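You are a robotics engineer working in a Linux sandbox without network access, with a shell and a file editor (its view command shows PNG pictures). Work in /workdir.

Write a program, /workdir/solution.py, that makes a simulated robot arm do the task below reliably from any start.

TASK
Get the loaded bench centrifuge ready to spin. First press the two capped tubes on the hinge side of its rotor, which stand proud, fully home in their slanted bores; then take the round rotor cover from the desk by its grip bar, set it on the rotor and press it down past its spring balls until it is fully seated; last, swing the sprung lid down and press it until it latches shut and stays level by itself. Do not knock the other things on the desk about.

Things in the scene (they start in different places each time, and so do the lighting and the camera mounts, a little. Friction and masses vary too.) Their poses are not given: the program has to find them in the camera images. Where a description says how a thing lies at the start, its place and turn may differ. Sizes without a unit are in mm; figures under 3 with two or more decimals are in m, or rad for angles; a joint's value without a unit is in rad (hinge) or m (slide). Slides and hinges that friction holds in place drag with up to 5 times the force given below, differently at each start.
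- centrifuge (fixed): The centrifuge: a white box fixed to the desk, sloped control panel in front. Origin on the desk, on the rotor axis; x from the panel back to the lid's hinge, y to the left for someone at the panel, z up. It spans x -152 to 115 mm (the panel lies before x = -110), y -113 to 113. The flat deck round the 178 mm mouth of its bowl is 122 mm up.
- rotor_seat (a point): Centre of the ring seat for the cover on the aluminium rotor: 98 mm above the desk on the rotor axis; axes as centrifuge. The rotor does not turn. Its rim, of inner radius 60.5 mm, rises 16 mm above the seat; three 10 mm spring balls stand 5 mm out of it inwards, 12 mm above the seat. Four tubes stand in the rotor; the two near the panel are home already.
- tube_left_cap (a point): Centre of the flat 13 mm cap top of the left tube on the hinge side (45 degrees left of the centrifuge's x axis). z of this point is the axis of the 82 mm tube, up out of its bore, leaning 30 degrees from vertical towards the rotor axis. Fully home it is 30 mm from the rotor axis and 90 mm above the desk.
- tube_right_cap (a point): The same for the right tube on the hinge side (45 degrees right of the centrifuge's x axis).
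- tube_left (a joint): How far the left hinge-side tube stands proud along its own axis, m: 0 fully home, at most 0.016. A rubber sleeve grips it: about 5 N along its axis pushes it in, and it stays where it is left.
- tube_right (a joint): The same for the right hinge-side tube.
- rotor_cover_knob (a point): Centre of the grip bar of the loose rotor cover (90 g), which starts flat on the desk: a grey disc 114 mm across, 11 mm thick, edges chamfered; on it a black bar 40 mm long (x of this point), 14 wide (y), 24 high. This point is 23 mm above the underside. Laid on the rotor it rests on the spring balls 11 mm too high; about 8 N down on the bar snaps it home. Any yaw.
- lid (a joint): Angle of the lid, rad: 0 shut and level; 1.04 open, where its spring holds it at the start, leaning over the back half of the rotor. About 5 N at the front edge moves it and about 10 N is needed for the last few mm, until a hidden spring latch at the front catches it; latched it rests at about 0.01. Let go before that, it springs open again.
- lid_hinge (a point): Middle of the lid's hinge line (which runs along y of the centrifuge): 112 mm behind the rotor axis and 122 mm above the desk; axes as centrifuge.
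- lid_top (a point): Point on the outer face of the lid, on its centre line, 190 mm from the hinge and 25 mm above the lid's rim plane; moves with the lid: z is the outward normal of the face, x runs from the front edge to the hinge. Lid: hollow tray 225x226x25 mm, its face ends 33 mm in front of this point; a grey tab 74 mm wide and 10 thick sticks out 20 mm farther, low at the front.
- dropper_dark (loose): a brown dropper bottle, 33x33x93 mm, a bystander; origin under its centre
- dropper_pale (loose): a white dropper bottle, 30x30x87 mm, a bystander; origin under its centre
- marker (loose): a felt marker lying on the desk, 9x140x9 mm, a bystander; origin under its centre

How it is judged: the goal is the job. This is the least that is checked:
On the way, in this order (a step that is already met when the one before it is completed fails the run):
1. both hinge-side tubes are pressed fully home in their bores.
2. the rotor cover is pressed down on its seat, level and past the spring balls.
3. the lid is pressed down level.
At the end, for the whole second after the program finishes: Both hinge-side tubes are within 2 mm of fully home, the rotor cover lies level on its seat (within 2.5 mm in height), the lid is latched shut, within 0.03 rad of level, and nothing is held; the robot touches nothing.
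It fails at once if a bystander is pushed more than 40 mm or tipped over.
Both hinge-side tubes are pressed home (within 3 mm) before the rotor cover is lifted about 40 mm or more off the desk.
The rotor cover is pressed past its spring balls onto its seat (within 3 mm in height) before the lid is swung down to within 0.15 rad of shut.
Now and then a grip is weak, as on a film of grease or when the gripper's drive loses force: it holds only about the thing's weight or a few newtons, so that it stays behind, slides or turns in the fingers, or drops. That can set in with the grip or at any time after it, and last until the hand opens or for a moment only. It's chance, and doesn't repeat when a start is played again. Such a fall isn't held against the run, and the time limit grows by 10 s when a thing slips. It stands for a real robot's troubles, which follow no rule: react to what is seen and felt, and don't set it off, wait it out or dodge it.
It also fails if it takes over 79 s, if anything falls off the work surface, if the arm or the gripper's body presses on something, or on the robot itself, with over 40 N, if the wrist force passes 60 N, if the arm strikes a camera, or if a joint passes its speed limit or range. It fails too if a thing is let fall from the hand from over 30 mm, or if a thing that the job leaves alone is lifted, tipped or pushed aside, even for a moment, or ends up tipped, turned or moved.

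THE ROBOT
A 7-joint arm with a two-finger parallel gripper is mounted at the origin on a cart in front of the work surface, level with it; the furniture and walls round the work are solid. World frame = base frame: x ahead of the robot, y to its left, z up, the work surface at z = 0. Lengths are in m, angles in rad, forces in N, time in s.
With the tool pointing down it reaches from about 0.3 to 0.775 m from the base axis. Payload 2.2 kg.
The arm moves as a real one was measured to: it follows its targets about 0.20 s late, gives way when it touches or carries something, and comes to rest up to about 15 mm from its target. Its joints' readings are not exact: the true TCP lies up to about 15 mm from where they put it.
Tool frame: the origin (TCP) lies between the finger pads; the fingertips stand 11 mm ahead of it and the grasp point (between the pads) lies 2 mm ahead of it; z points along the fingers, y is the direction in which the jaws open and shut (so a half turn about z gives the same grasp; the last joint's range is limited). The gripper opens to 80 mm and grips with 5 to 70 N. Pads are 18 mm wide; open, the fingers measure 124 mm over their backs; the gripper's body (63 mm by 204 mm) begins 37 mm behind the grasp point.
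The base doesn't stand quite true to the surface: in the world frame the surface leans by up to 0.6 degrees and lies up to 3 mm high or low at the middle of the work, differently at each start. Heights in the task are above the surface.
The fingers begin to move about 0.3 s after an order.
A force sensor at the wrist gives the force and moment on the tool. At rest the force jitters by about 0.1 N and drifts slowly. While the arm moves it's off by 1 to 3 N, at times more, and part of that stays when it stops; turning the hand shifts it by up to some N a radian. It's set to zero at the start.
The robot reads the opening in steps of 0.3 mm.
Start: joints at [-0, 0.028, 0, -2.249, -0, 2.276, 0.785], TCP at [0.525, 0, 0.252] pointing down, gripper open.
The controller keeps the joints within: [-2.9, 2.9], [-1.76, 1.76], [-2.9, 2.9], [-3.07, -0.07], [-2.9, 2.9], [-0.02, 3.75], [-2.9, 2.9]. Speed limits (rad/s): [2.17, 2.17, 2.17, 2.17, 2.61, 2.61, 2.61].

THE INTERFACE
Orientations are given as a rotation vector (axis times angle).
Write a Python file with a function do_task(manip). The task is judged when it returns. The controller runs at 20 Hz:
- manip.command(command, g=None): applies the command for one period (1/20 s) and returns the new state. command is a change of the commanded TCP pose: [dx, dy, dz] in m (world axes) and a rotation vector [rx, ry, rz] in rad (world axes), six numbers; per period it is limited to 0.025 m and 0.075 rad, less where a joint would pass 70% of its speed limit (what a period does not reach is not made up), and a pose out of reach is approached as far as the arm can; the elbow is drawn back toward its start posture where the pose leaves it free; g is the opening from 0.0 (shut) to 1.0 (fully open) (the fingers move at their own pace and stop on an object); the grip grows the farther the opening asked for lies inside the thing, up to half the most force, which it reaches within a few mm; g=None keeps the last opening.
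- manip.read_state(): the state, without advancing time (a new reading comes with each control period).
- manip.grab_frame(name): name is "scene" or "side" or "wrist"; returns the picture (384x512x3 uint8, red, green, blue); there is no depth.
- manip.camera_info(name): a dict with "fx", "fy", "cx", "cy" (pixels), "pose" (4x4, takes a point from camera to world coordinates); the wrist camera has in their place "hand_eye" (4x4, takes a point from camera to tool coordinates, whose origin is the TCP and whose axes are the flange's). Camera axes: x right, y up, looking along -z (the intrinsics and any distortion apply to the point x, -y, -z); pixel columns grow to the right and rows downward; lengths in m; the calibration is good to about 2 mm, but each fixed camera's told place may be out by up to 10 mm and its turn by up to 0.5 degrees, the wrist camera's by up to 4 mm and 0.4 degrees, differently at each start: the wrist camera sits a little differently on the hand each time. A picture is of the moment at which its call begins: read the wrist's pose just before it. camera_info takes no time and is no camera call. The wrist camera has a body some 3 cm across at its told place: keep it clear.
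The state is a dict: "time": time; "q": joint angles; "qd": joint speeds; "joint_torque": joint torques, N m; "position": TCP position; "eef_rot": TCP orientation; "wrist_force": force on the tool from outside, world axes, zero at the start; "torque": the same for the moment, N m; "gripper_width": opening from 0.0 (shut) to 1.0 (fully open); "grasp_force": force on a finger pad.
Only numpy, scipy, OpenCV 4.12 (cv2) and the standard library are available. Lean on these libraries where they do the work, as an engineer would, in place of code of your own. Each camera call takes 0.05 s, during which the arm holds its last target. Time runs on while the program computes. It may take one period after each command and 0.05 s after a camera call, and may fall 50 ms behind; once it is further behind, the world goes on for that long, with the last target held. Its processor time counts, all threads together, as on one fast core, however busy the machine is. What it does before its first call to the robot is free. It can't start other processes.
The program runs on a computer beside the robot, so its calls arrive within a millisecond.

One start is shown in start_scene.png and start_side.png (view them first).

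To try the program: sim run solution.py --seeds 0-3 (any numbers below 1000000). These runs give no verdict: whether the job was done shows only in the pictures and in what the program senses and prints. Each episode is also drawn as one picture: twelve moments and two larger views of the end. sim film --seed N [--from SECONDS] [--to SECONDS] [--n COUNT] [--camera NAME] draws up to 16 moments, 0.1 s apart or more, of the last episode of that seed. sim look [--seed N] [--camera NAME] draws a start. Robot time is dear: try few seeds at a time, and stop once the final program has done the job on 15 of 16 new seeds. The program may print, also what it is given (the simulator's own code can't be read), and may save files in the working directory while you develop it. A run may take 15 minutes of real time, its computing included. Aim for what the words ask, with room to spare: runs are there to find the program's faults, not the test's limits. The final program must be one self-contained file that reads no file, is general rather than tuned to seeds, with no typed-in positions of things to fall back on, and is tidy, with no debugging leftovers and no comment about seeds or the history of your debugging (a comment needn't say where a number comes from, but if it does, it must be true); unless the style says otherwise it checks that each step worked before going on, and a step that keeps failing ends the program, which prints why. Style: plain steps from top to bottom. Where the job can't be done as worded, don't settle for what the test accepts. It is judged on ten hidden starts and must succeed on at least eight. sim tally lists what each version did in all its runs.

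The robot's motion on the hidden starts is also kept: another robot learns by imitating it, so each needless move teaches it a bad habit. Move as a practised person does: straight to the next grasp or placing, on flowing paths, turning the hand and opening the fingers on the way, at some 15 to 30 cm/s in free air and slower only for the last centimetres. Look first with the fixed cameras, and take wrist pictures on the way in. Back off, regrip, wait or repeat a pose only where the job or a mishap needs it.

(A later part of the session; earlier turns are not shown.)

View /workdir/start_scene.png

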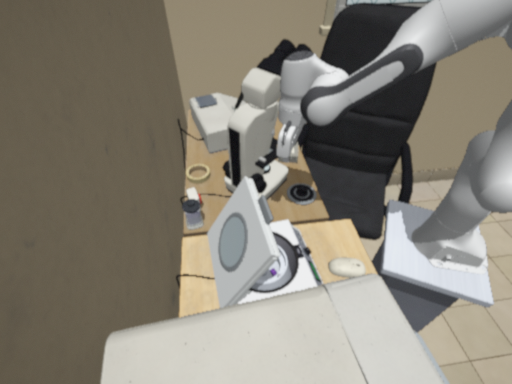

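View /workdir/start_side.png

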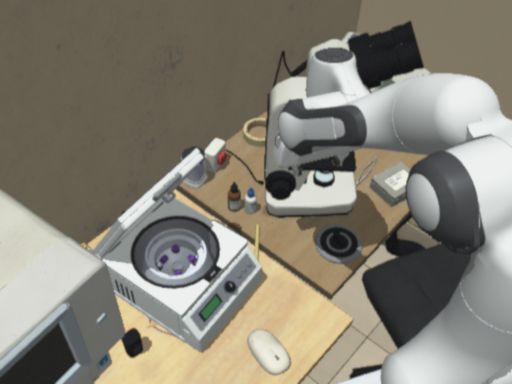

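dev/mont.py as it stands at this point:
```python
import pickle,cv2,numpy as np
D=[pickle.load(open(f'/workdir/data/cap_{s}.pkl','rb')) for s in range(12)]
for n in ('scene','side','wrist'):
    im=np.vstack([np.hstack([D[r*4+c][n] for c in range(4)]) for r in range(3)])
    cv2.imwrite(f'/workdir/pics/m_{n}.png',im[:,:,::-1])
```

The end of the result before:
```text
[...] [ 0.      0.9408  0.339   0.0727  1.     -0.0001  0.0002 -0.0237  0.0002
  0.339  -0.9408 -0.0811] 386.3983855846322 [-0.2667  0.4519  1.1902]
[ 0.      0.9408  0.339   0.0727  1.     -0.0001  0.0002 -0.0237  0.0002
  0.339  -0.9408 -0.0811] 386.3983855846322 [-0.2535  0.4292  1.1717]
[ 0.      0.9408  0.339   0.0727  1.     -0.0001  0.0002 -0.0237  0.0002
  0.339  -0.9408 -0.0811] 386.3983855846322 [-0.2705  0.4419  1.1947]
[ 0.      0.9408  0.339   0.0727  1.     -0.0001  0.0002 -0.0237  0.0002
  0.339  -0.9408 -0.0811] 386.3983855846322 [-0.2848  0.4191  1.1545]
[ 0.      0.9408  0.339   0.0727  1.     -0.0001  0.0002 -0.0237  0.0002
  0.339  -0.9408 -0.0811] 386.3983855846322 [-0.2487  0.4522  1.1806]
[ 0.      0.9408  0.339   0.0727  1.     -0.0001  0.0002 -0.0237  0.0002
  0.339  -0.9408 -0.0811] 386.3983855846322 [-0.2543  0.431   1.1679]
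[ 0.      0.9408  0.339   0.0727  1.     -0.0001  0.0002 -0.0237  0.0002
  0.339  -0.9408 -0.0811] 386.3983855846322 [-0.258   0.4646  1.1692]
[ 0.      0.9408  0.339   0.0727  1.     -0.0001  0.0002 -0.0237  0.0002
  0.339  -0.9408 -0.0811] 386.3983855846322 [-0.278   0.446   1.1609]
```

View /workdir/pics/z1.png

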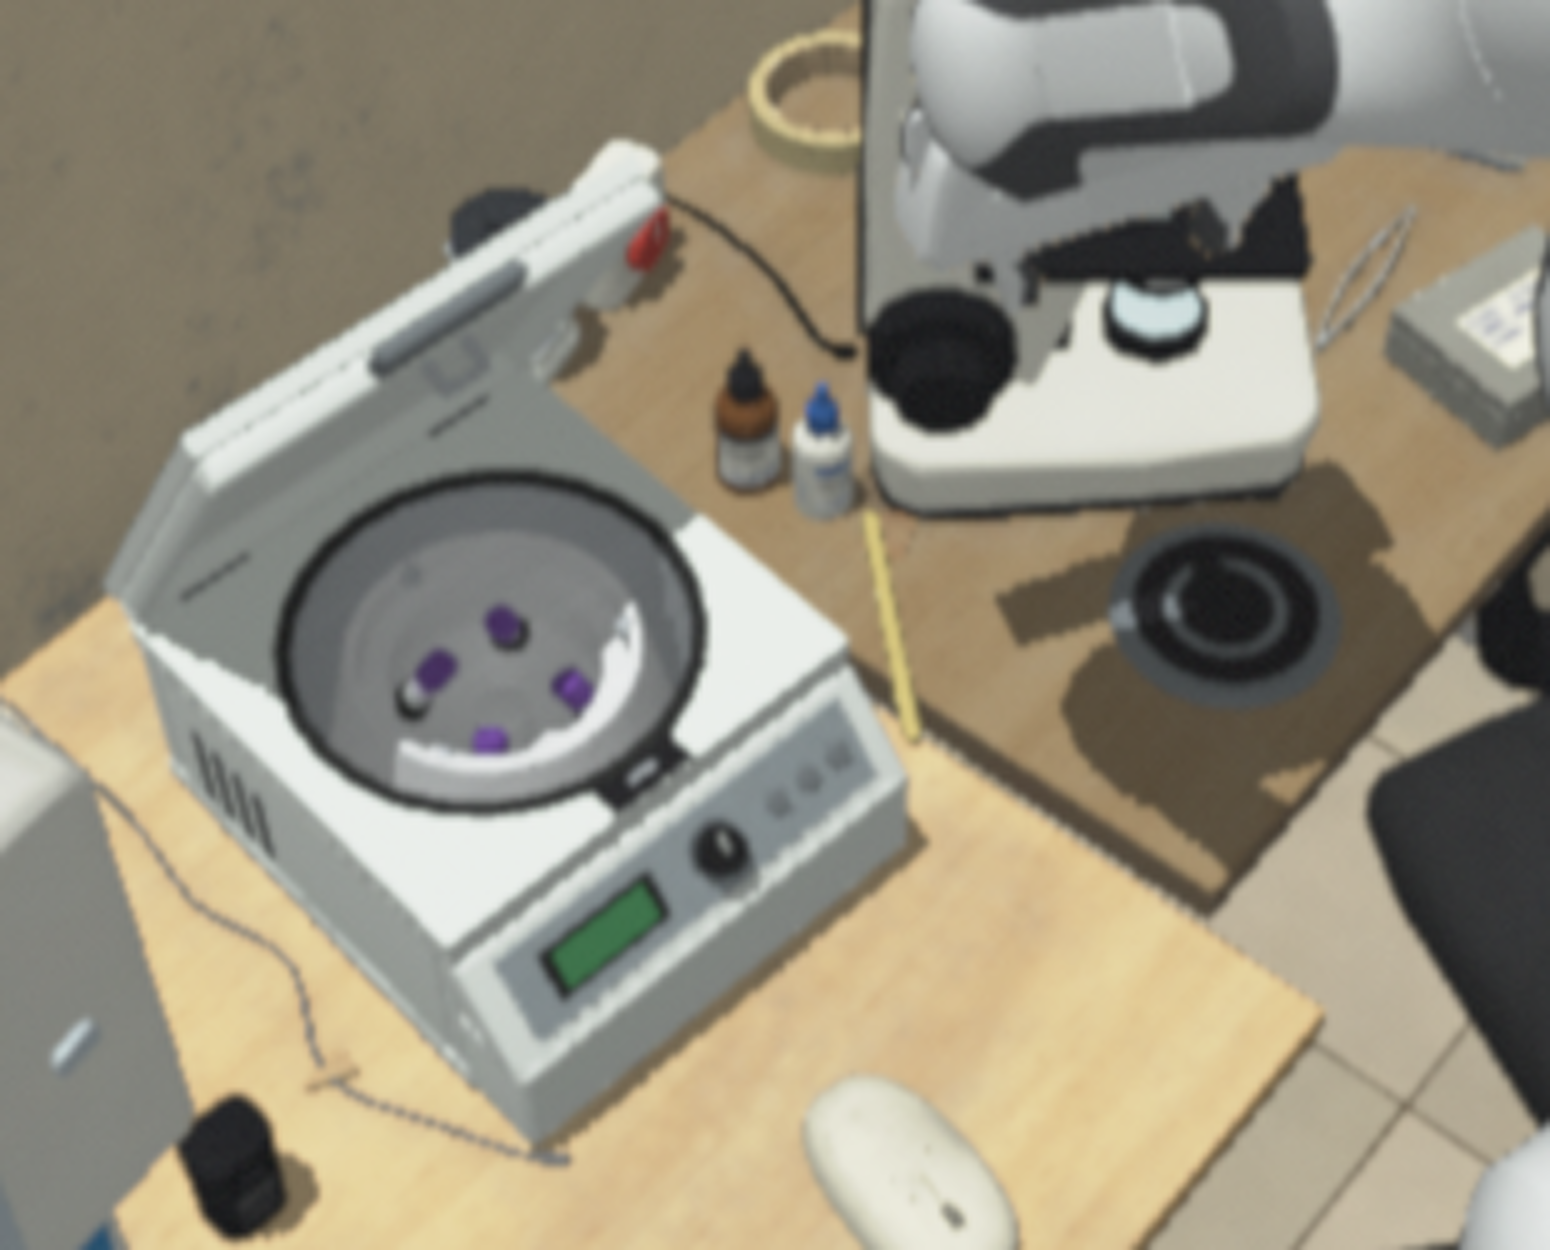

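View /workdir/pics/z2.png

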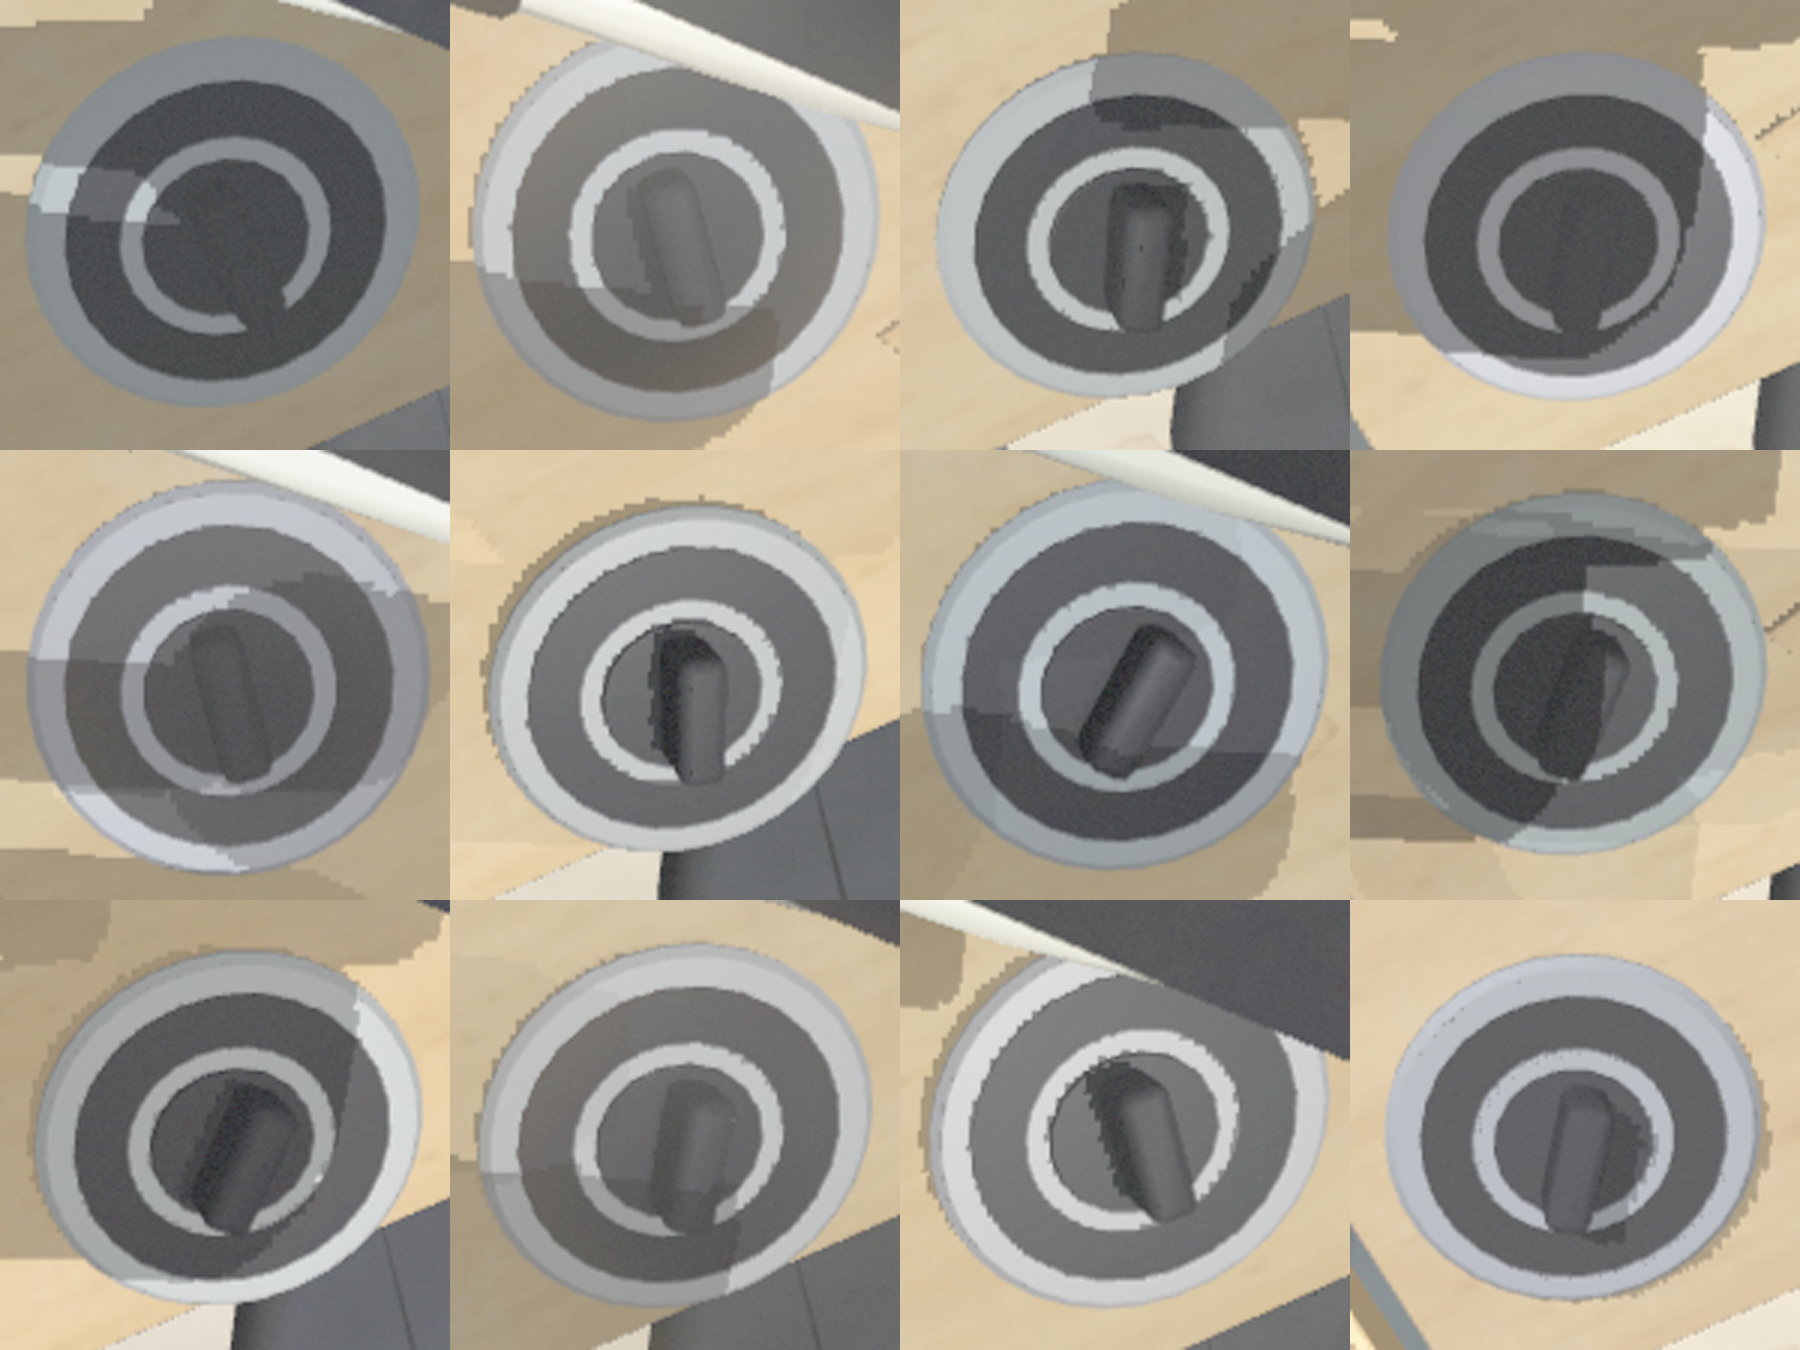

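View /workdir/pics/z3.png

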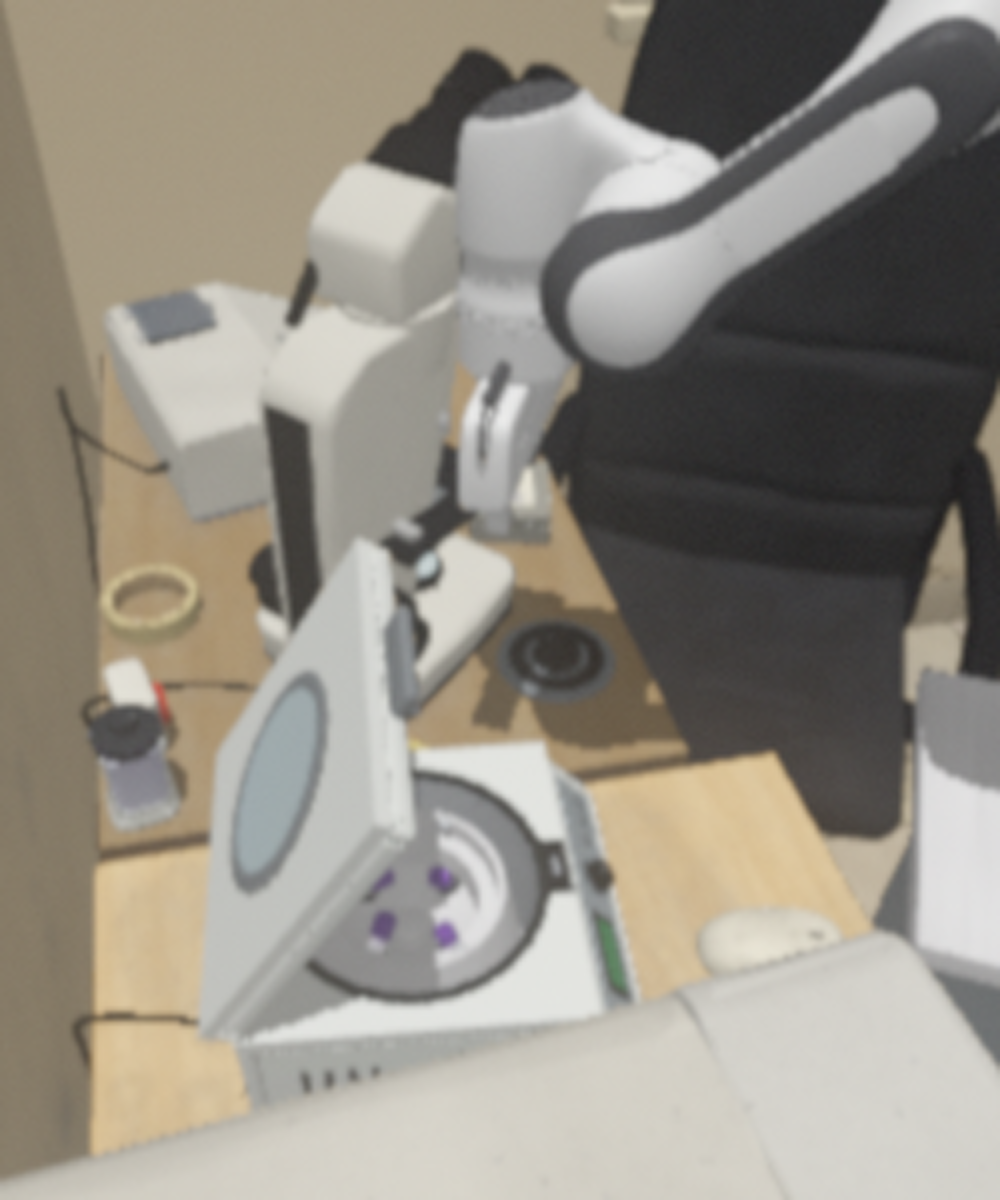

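```bash
cd /workdir; cat > dev/lib.py <<'E'
import pickle,cv2,numpy as np
from scipy.spatial.transform import Rotation as Rot
np.set_printoptions(precision=4,suppress=True,linewidth=160)
def load(s): return pickle.load(open(f'/workdir/data/cap_{s}.pkl','rb'))
class Cam:
    def __init__(s,img,info,st=None):
        s.img=img; s.f=info['fx']; s.c=np.array([info['cx'],info['cy']])
        if 'pose' in info: T=np.array(info['pose'])
        else:
            H=np.eye(4);H[:3,:3]=Rot.from_rotvec(st['eef_rot']).as_matrix();H[:3,3]=st['position'];T=H@info['hand_eye']
        s.R=T[:3,:3]@np.diag([1,-1,-1]); s.t=T[:3,3]
    def proj(s,P):
        q=(np.asarray(P)-s.t)@s.R; return q[...,:2]/q[...,2:]*s.f+s.c
    def ray(s,uv):
        uv=(np.asarray(uv,float)-s.c)/s.f
        return np.concatenate([uv,np.ones(uv.shape[:-1]+(1,))],-1)@s.R.T
    def onz(s,uv,z):
        r=s.ray(uv); return s.t+r*((z-s.t[2])/r[...,2:])
    def rect(s,c,z,half,res,yaw=0):
        n=int(2*half/res); g=(np.arange(n)-(n-1)/2)*res
        X,Y=np.meshgrid(-g,-g,indexing='ij')
        cs,sn=np.cos(yaw),np.sin(yaw)
        P=np.stack([c[0]+cs*X-sn*Y,c[1]+sn*X+cs*Y,0*X+z],-1)
        uv=s.proj(P).astype(np.float32)
        return cv2.remap(s.img,uv[...,0],uv[...,1],cv2.INTER_CUBIC)
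def cams(d): return {n:Cam(d[n],d[n+'_info'],d['state']) for n in ('scene','side','wrist')}
def tri(cs,uvs):
    A=np.zeros((3,3));b=np.zeros(3)
    for c,uv in zip(cs,uvs):
        r=c.ray(uv);r/=np.linalg.norm(r);M=np.eye(3)-np.outer(r,r);A+=M;b+=M@c.t
    return np.linalg.solve(A,b)
def save(n,im): cv2.imwrite('/workdir/pics/'+n+'.png',np.ascontiguousarray(im[:,:,::-1]))
E
cat > dev/r1.py <<'E'
from lib import *
C=cams(load(0))
print(C['side'].onz([188,248],0.122),C['side'].onz([335,243],0.011),C['wrist'].onz([350,185],0.011),C['scene'].onz([289,194],0.011))
def grid(im,c,half,res):
    im=im.copy()
    for v in np.arange(-1,1.2,0.1):
        r=int((c[0]+half-v)/res); cv2.line(im,(0,r),(2000,r),(255,0,0),1); cv2.putText(im,'%.1f'%v,(0,r),0,0.5,(255,255,0))
        r=int((c[1]+half-v)/res); cv2.line(im,(r,0),(r,2000),(255,0,0),1); cv2.putText(im,'%.1f'%v,(r,12),0,0.5,(255,255,0))
    return im
c=(0.55,0.15)
save('z1',np.hstack([grid(C['side'].rect(c,z,0.45,0.001),c,0.45,0.001) for z in (0,0.122)]))
E
cd dev; python3 r1.py
```

View /workdir/pics/z1.png

```text
[0.4919 0.3113 0.122 ] [ 0.4646 -0.0403  0.011 ] [ 0.4905 -0.0629  0.011 ] [ 0.4722 -0.0529  0.011 ]
```

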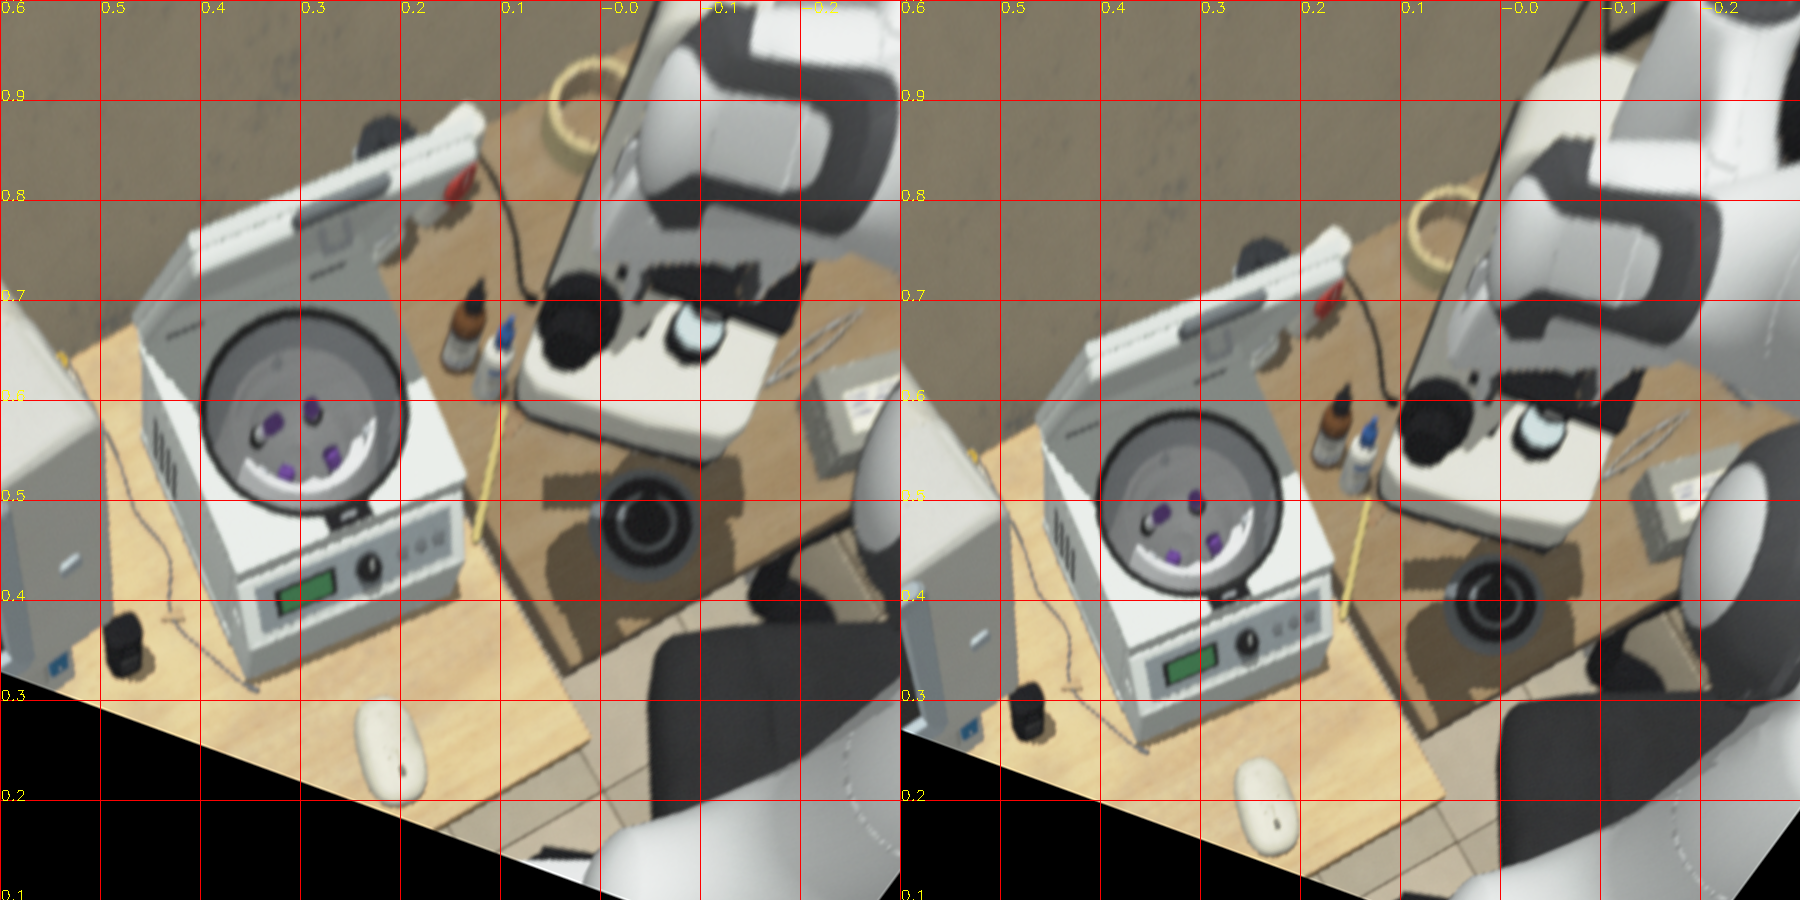

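```bash
cd /workdir/dev; cat > r2.py <<'E'
from lib import *
def ring_t(n,res,prof):
    g=(np.arange(n)-(n-1)/2)*res; r=np.hypot(*np.meshgrid(g,g)); t=np.zeros_like(r,np.float32)
    for a,b,v in prof:
        m=(r>=a)&(r<b); t[m]=v/m.sum()
    return t
out=[];out2=[]
for s in range(12):
    C=cams(load(s)); c0=np.array([0.5,0.1]);res=0.002;half=0.45
    im=C['side'].rect(c0,0.124,half,res); L=np.log(im.mean(2).astype(np.float32)+10)
    sc=cv2.filter2D(L,-1,ring_t(111,res,[(0.082,0.087,.5),(0.089,0.094,-1),(0.096,0.101,.5)]))
    i,j=np.unravel_index(sc.argmax(),sc.shape); n=im.shape[0]
    c=c0-(np.array([i,j])-(n-1)/2)*res
    hsv=cv2.cvtColor(C['side'].img,cv2.COLOR_RGB2HSV); I=C['side'].img.astype(float)
    g=(I[...,1]-np.maximum(I[...,0],I[...,2]))/(I.max(2)+20)
    m=(g>0.08).astype(np.uint8); k,lab,st,ce=cv2.connectedComponentsWithStats(m); b=1+st[1:,4].argmax()
    G=C['side'].onz(ce[b],0.095)[:2]-c
    yaw=np.arctan2(G[1],G[0])%(2*np.pi)-np.radians(157)
    print(s,c,sc.max(),np.sort(st[1:,4])[::-1][:3],g.max(),np.linalg.norm(G),np.degrees(yaw))
    out.append(C['side'].rect(c,0.124,0.17,0.0008,yaw))
    im=C['wrist'].rect(c0,0.011,half,res); L=np.log(im.mean(2).astype(np.float32)+10)
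    sc=cv2.filter2D(L,-1,ring_t(71,res,[(0.047,0.053,.5),(0.030,0.043,-1),(0.024,0.028,.5)]))
    i,j=np.unravel_index(sc.argmax(),sc.shape); c=c0-(np.array([i,j])-(n-1)/2)*res
    print('   cover',c,sc.max())
    out2.append((255*(C['wrist'].rect(c,0.011,0.064,0.0003)/255)**.5).astype(np.uint8))
save('z1',np.vstack([np.hstack(out[i*4:i*4+4]) for i in range(3)]))
save('z2',np.vstack([np.hstack(out2[i*4:i*4+4]) for i in range(3)]))
E
python3 r2.py
```

View /workdir/pics/z1.png

View /workdir/pics/z2.png

```text
0 [0.495 0.311] 0.6236741 [230] 0.3007518796992481 0.14380979226345894 25.26434353077425
   cover [ 0.487 -0.063] 0.8220447
1 [0.457 0.335] 0.6699883 [222] 0.31386861313868614 0.14317647691756022 38.24399401927424
   cover [ 0.525 -0.017] 0.75211525
2 [0.487 0.359] 0.7609769 [233] 0.2743362831858407 0.14599478622940143 25.847343785327343
   cover [ 0.461 -0.071] 1.0311325
3 [0.505 0.315] 0.6915534 [210] 0.2868217054263566 0.1462966223354421 32.78056427130359
   cover [ 0.467 -0.029] 0.9030849
4 [0.503 0.307] 0.4850484 [226] 0.28662420382165604 0.1442685082738528 26.100103442204762
   cover [0.521 0.001] 0.74363136
5 [0.483 0.351] 0.7407485 [238] 0.32608695652173914 0.14436024400486117 28.854233551486892
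   cover [ 0.465 -0.089] 0.93363935
6 [0.477 0.349] 0.8017088 [228] 0.28776978417266186 0.14598342112488738 30.248887362540234
   cover [ 0.509 -0.047] 0.90763557
7 [0.487 0.325] 0.75898933 [241] 0.29927007299270075 0.14560488807091848 28.08191944910006
   cover [ 0.479 -0.025] 0.8013115
8 [0.487 0.313] 0.5466254 [215] 0.2765957446808511 0.14382951721498727 36.04053090788265
   cover [ 0.467 -0.085] 0.93196636
9 [0.505 0.341] 0.37998044 [198] 0.25190839694656486 0.14273730970484366 36.16508508207416
   cover [ 0.479 -0.095] 0.8021128
10 [0.545 0.307] 0.41083127 [167] 0.17880794701986755 0.14502203887539517 27.29247878118607
   cover [ 0.505 -0.099] 0.7333088
11 [0.481 0.327] 0.52349126 [227] 0.211864406779661 0.14578361386396058 26.07991622928576
   cover [ 0.463 -0.013] 0.99362713
```

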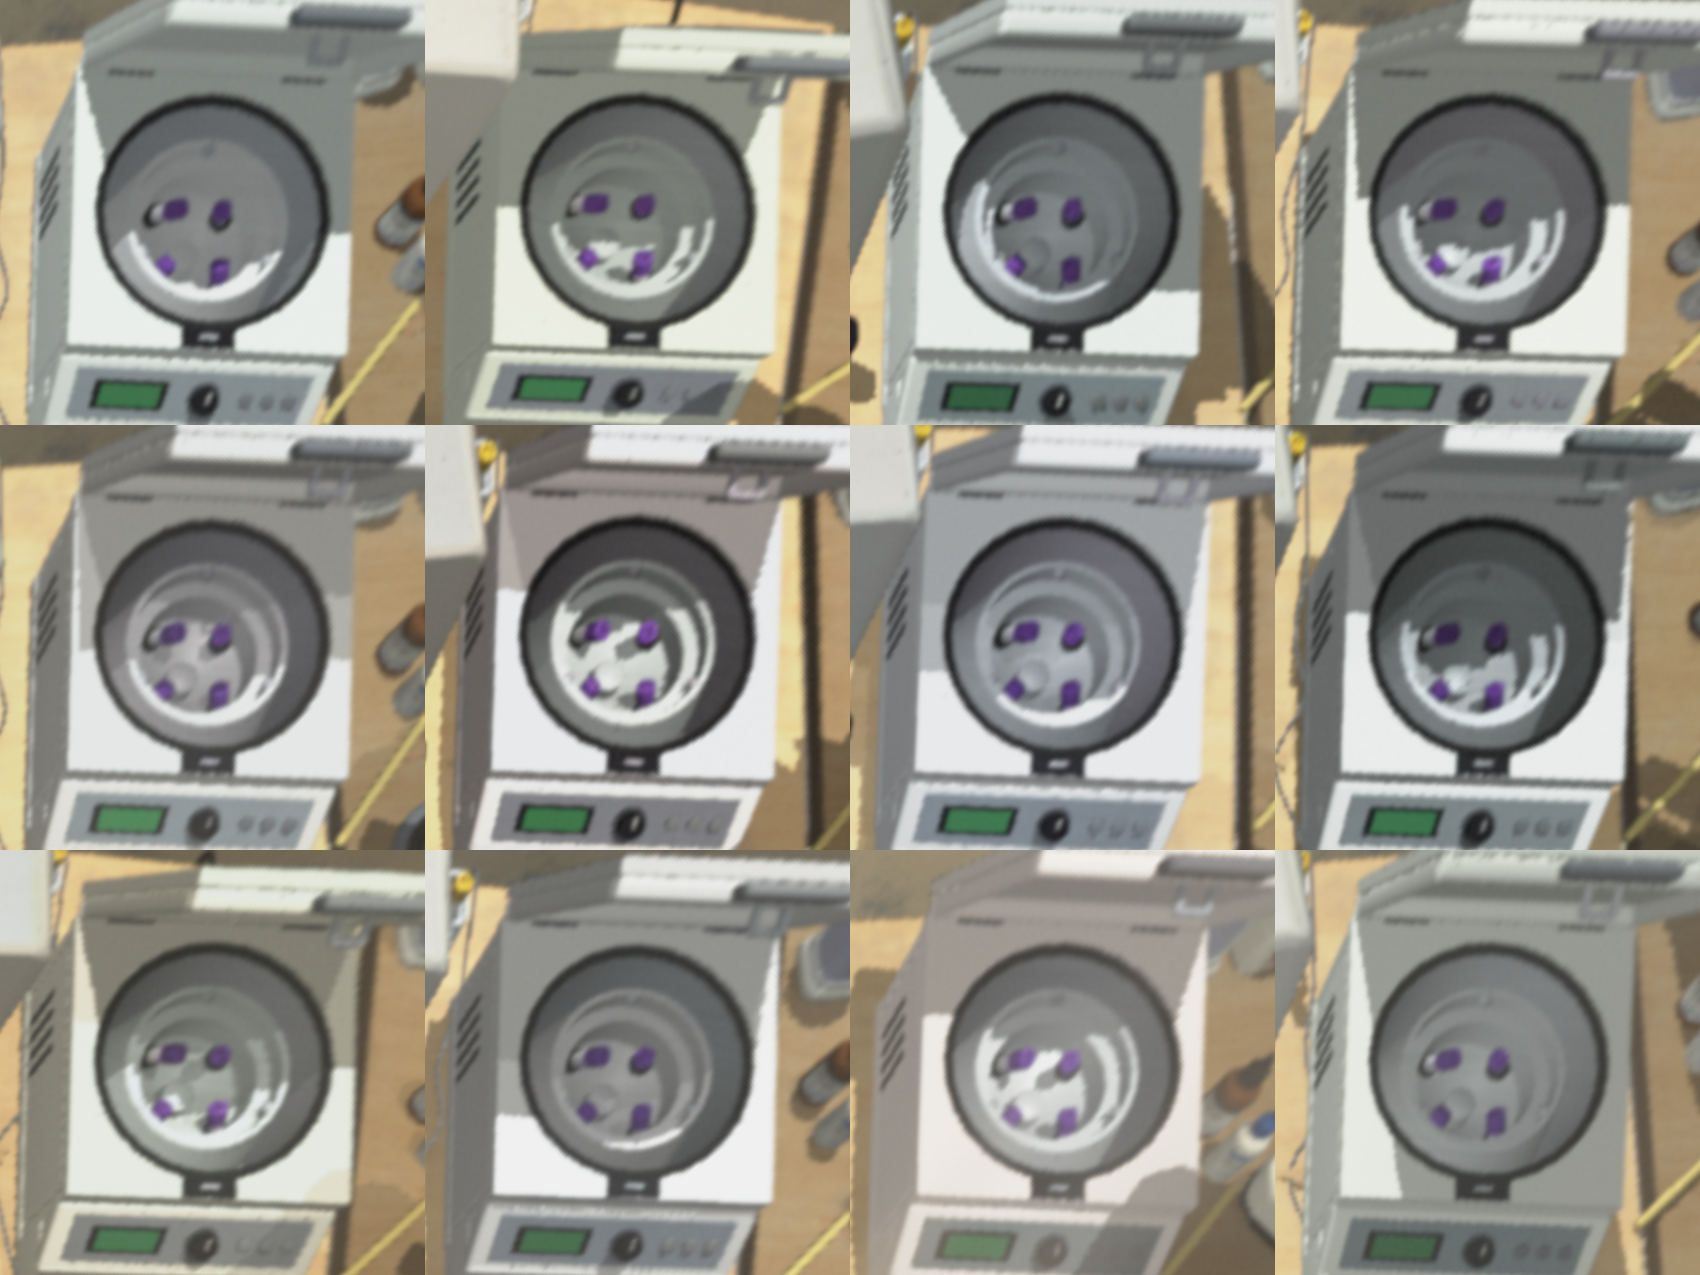

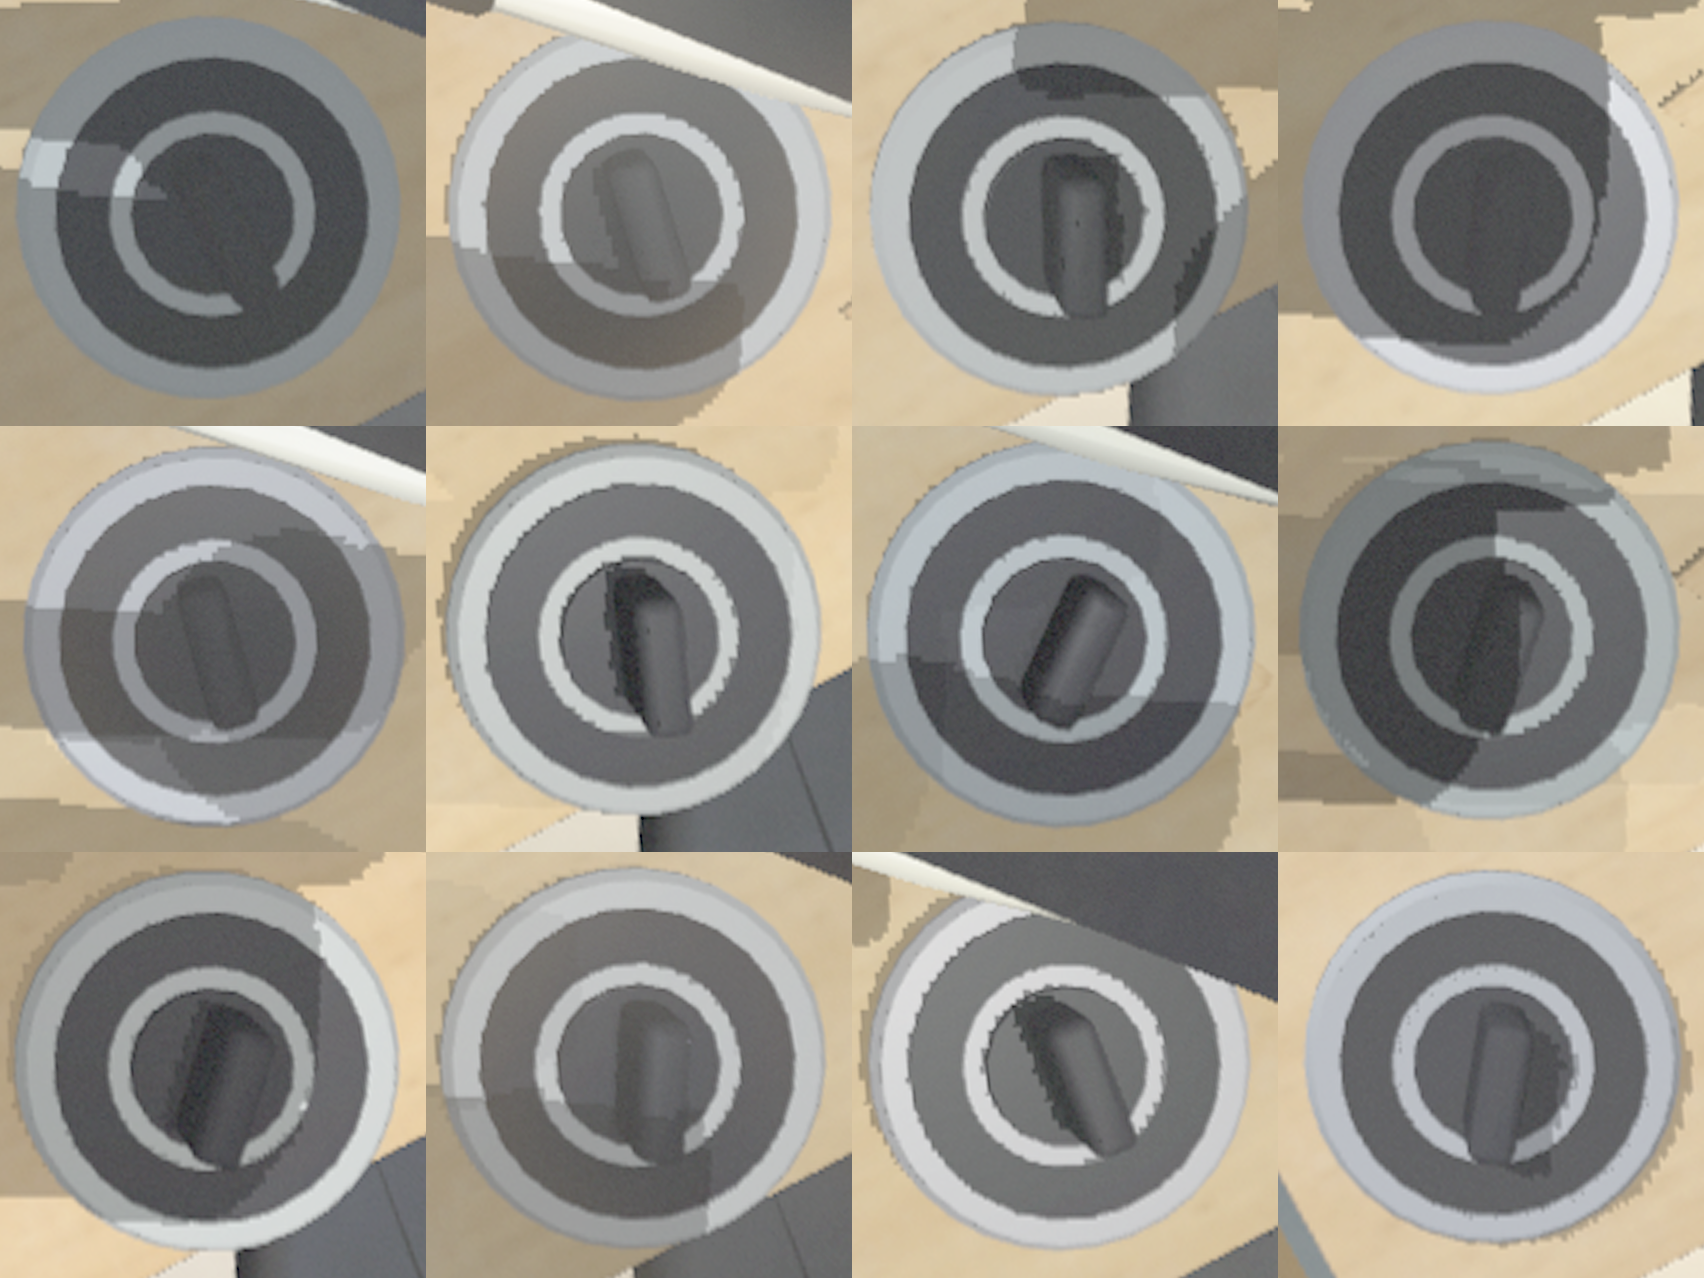

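```bash
cd /workdir/dev; cat > kin.py <<'E'
from lib import *
DH=[(0,.333,0),(0,0,-np.pi/2),(0,.316,np.pi/2),(.0825,0,np.pi/2),(-.0825,.384,-np.pi/2),(0,0,np.pi/2),(.088,0,np.pi/2)]
def fk(q,all=False):
    T=np.eye(4);Ts=[]
    for (a,d,al),t in zip(DH,q):
        ca,sa,ct,st=np.cos(al),np.sin(al),np.cos(t),np.sin(t)
        T=T@np.array([[ct,-st,0,a],[st*ca,ct*ca,-sa,-d*sa],[st*sa,ct*sa,ca,d*ca],[0,0,0,1]]);Ts.append(T)
    E=np.eye(4);E[:3,:3]=Rot.from_euler('z',-np.pi/4).as_matrix();E[2,3]=.107+.1014
    return (T@E,Ts) if all else T@E
def jac(q):
    T,Ts=fk(q,True)
    return np.array([np.r_[np.cross(t[:3,2],T[:3,3]-t[:3,3]),t[:3,2]] for t in Ts]).T
Q0=np.array([0,.028,0,-2.249,0,2.276,.785])
def ik(p,R,q):
    for _ in range(60):
        T=fk(q);e=np.r_[p-T[:3,3],Rot.from_matrix(R@T[:3,:3].T).as_rotvec()];J=jac(q);Ji=np.linalg.pinv(J)
        q=q+0.5*Ji@e+0.2*(np.eye(7)-Ji@J)@((Q0-q)*[1,1,1,1,1,1,0])
    return q
def hand(psi,th):
    return Rot.from_euler('ZY',[psi,np.pi-th]).as_matrix()
if __name__=='__main__':
    print(fk(Q0), hand(0,.4), hand(-np.pi,0))
    for p,psi,th in [((.5,.33,.1),22,23),((.5,.33,.1),38,23),((.46,.36,.1),38,23),((.46,-.1,.03),30,25),((.46,-.1,.03),15,25),((.52,0,.03),-30,25),((.52,.35,.32),30,0),((.41,.28,.16),30,0)]:
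        q=Q0.copy();q[6]=-2
        print(p,psi,th,ik(np.array(p),hand(np.radians(psi),np.radians(th)),q))
E
python3 kin.py
```

```text
[[ 1.      0.0004 -0.001   0.5248]
 [ 0.0004 -1.     -0.     -0.    ]
 [-0.001  -0.     -1.      0.2517]
 [ 0.      0.      0.      1.    ]] [[-0.9211  0.      0.3894]
 [ 0.      1.      0.    ]
 [-0.3894  0.     -0.9211]] [[ 1.  0. -0.]
 [ 0. -1. -0.]
 [-0.  0. -1.]]
(0.5, 0.33, 0.1) 22 23 [ 0.6809  0.4583 -0.1412 -2.2711 -0.395   3.119  -1.7805]
(0.5, 0.33, 0.1) 38 23 [ 0.4434  0.4599  0.1124 -2.2895 -0.1334  3.1453 -2.3518]
(0.46, 0.36, 0.1) 38 23 [ 0.6129  0.4302  0.0186 -2.3402 -0.1938  3.1722 -2.1963]
(0.46, -0.1, 0.03) 30 25 [-1.0255  0.6057  0.5919 -2.5904 -0.3089  3.3354 -3.1259]
(0.46, -0.1, 0.03) 15 25 [-0.6751  0.5419  0.2619 -2.6027 -0.4583  3.4931 -2.6304]
(0.52, 0, 0.03) -30 25 [ 0.5811  0.6137 -0.4438 -2.4685  0.2332  3.3605 -1.8175]
(0.52, 0.35, 0.32) 30 0 [ 0.3461  0.2537  0.2711 -1.7707 -0.0745  2.0145 -2.2388]
(0.41, 0.28, 0.16) 30 0 [ 0.3034  0.1306  0.2913 -2.4076 -0.0653  2.5317 -2.2339]
```

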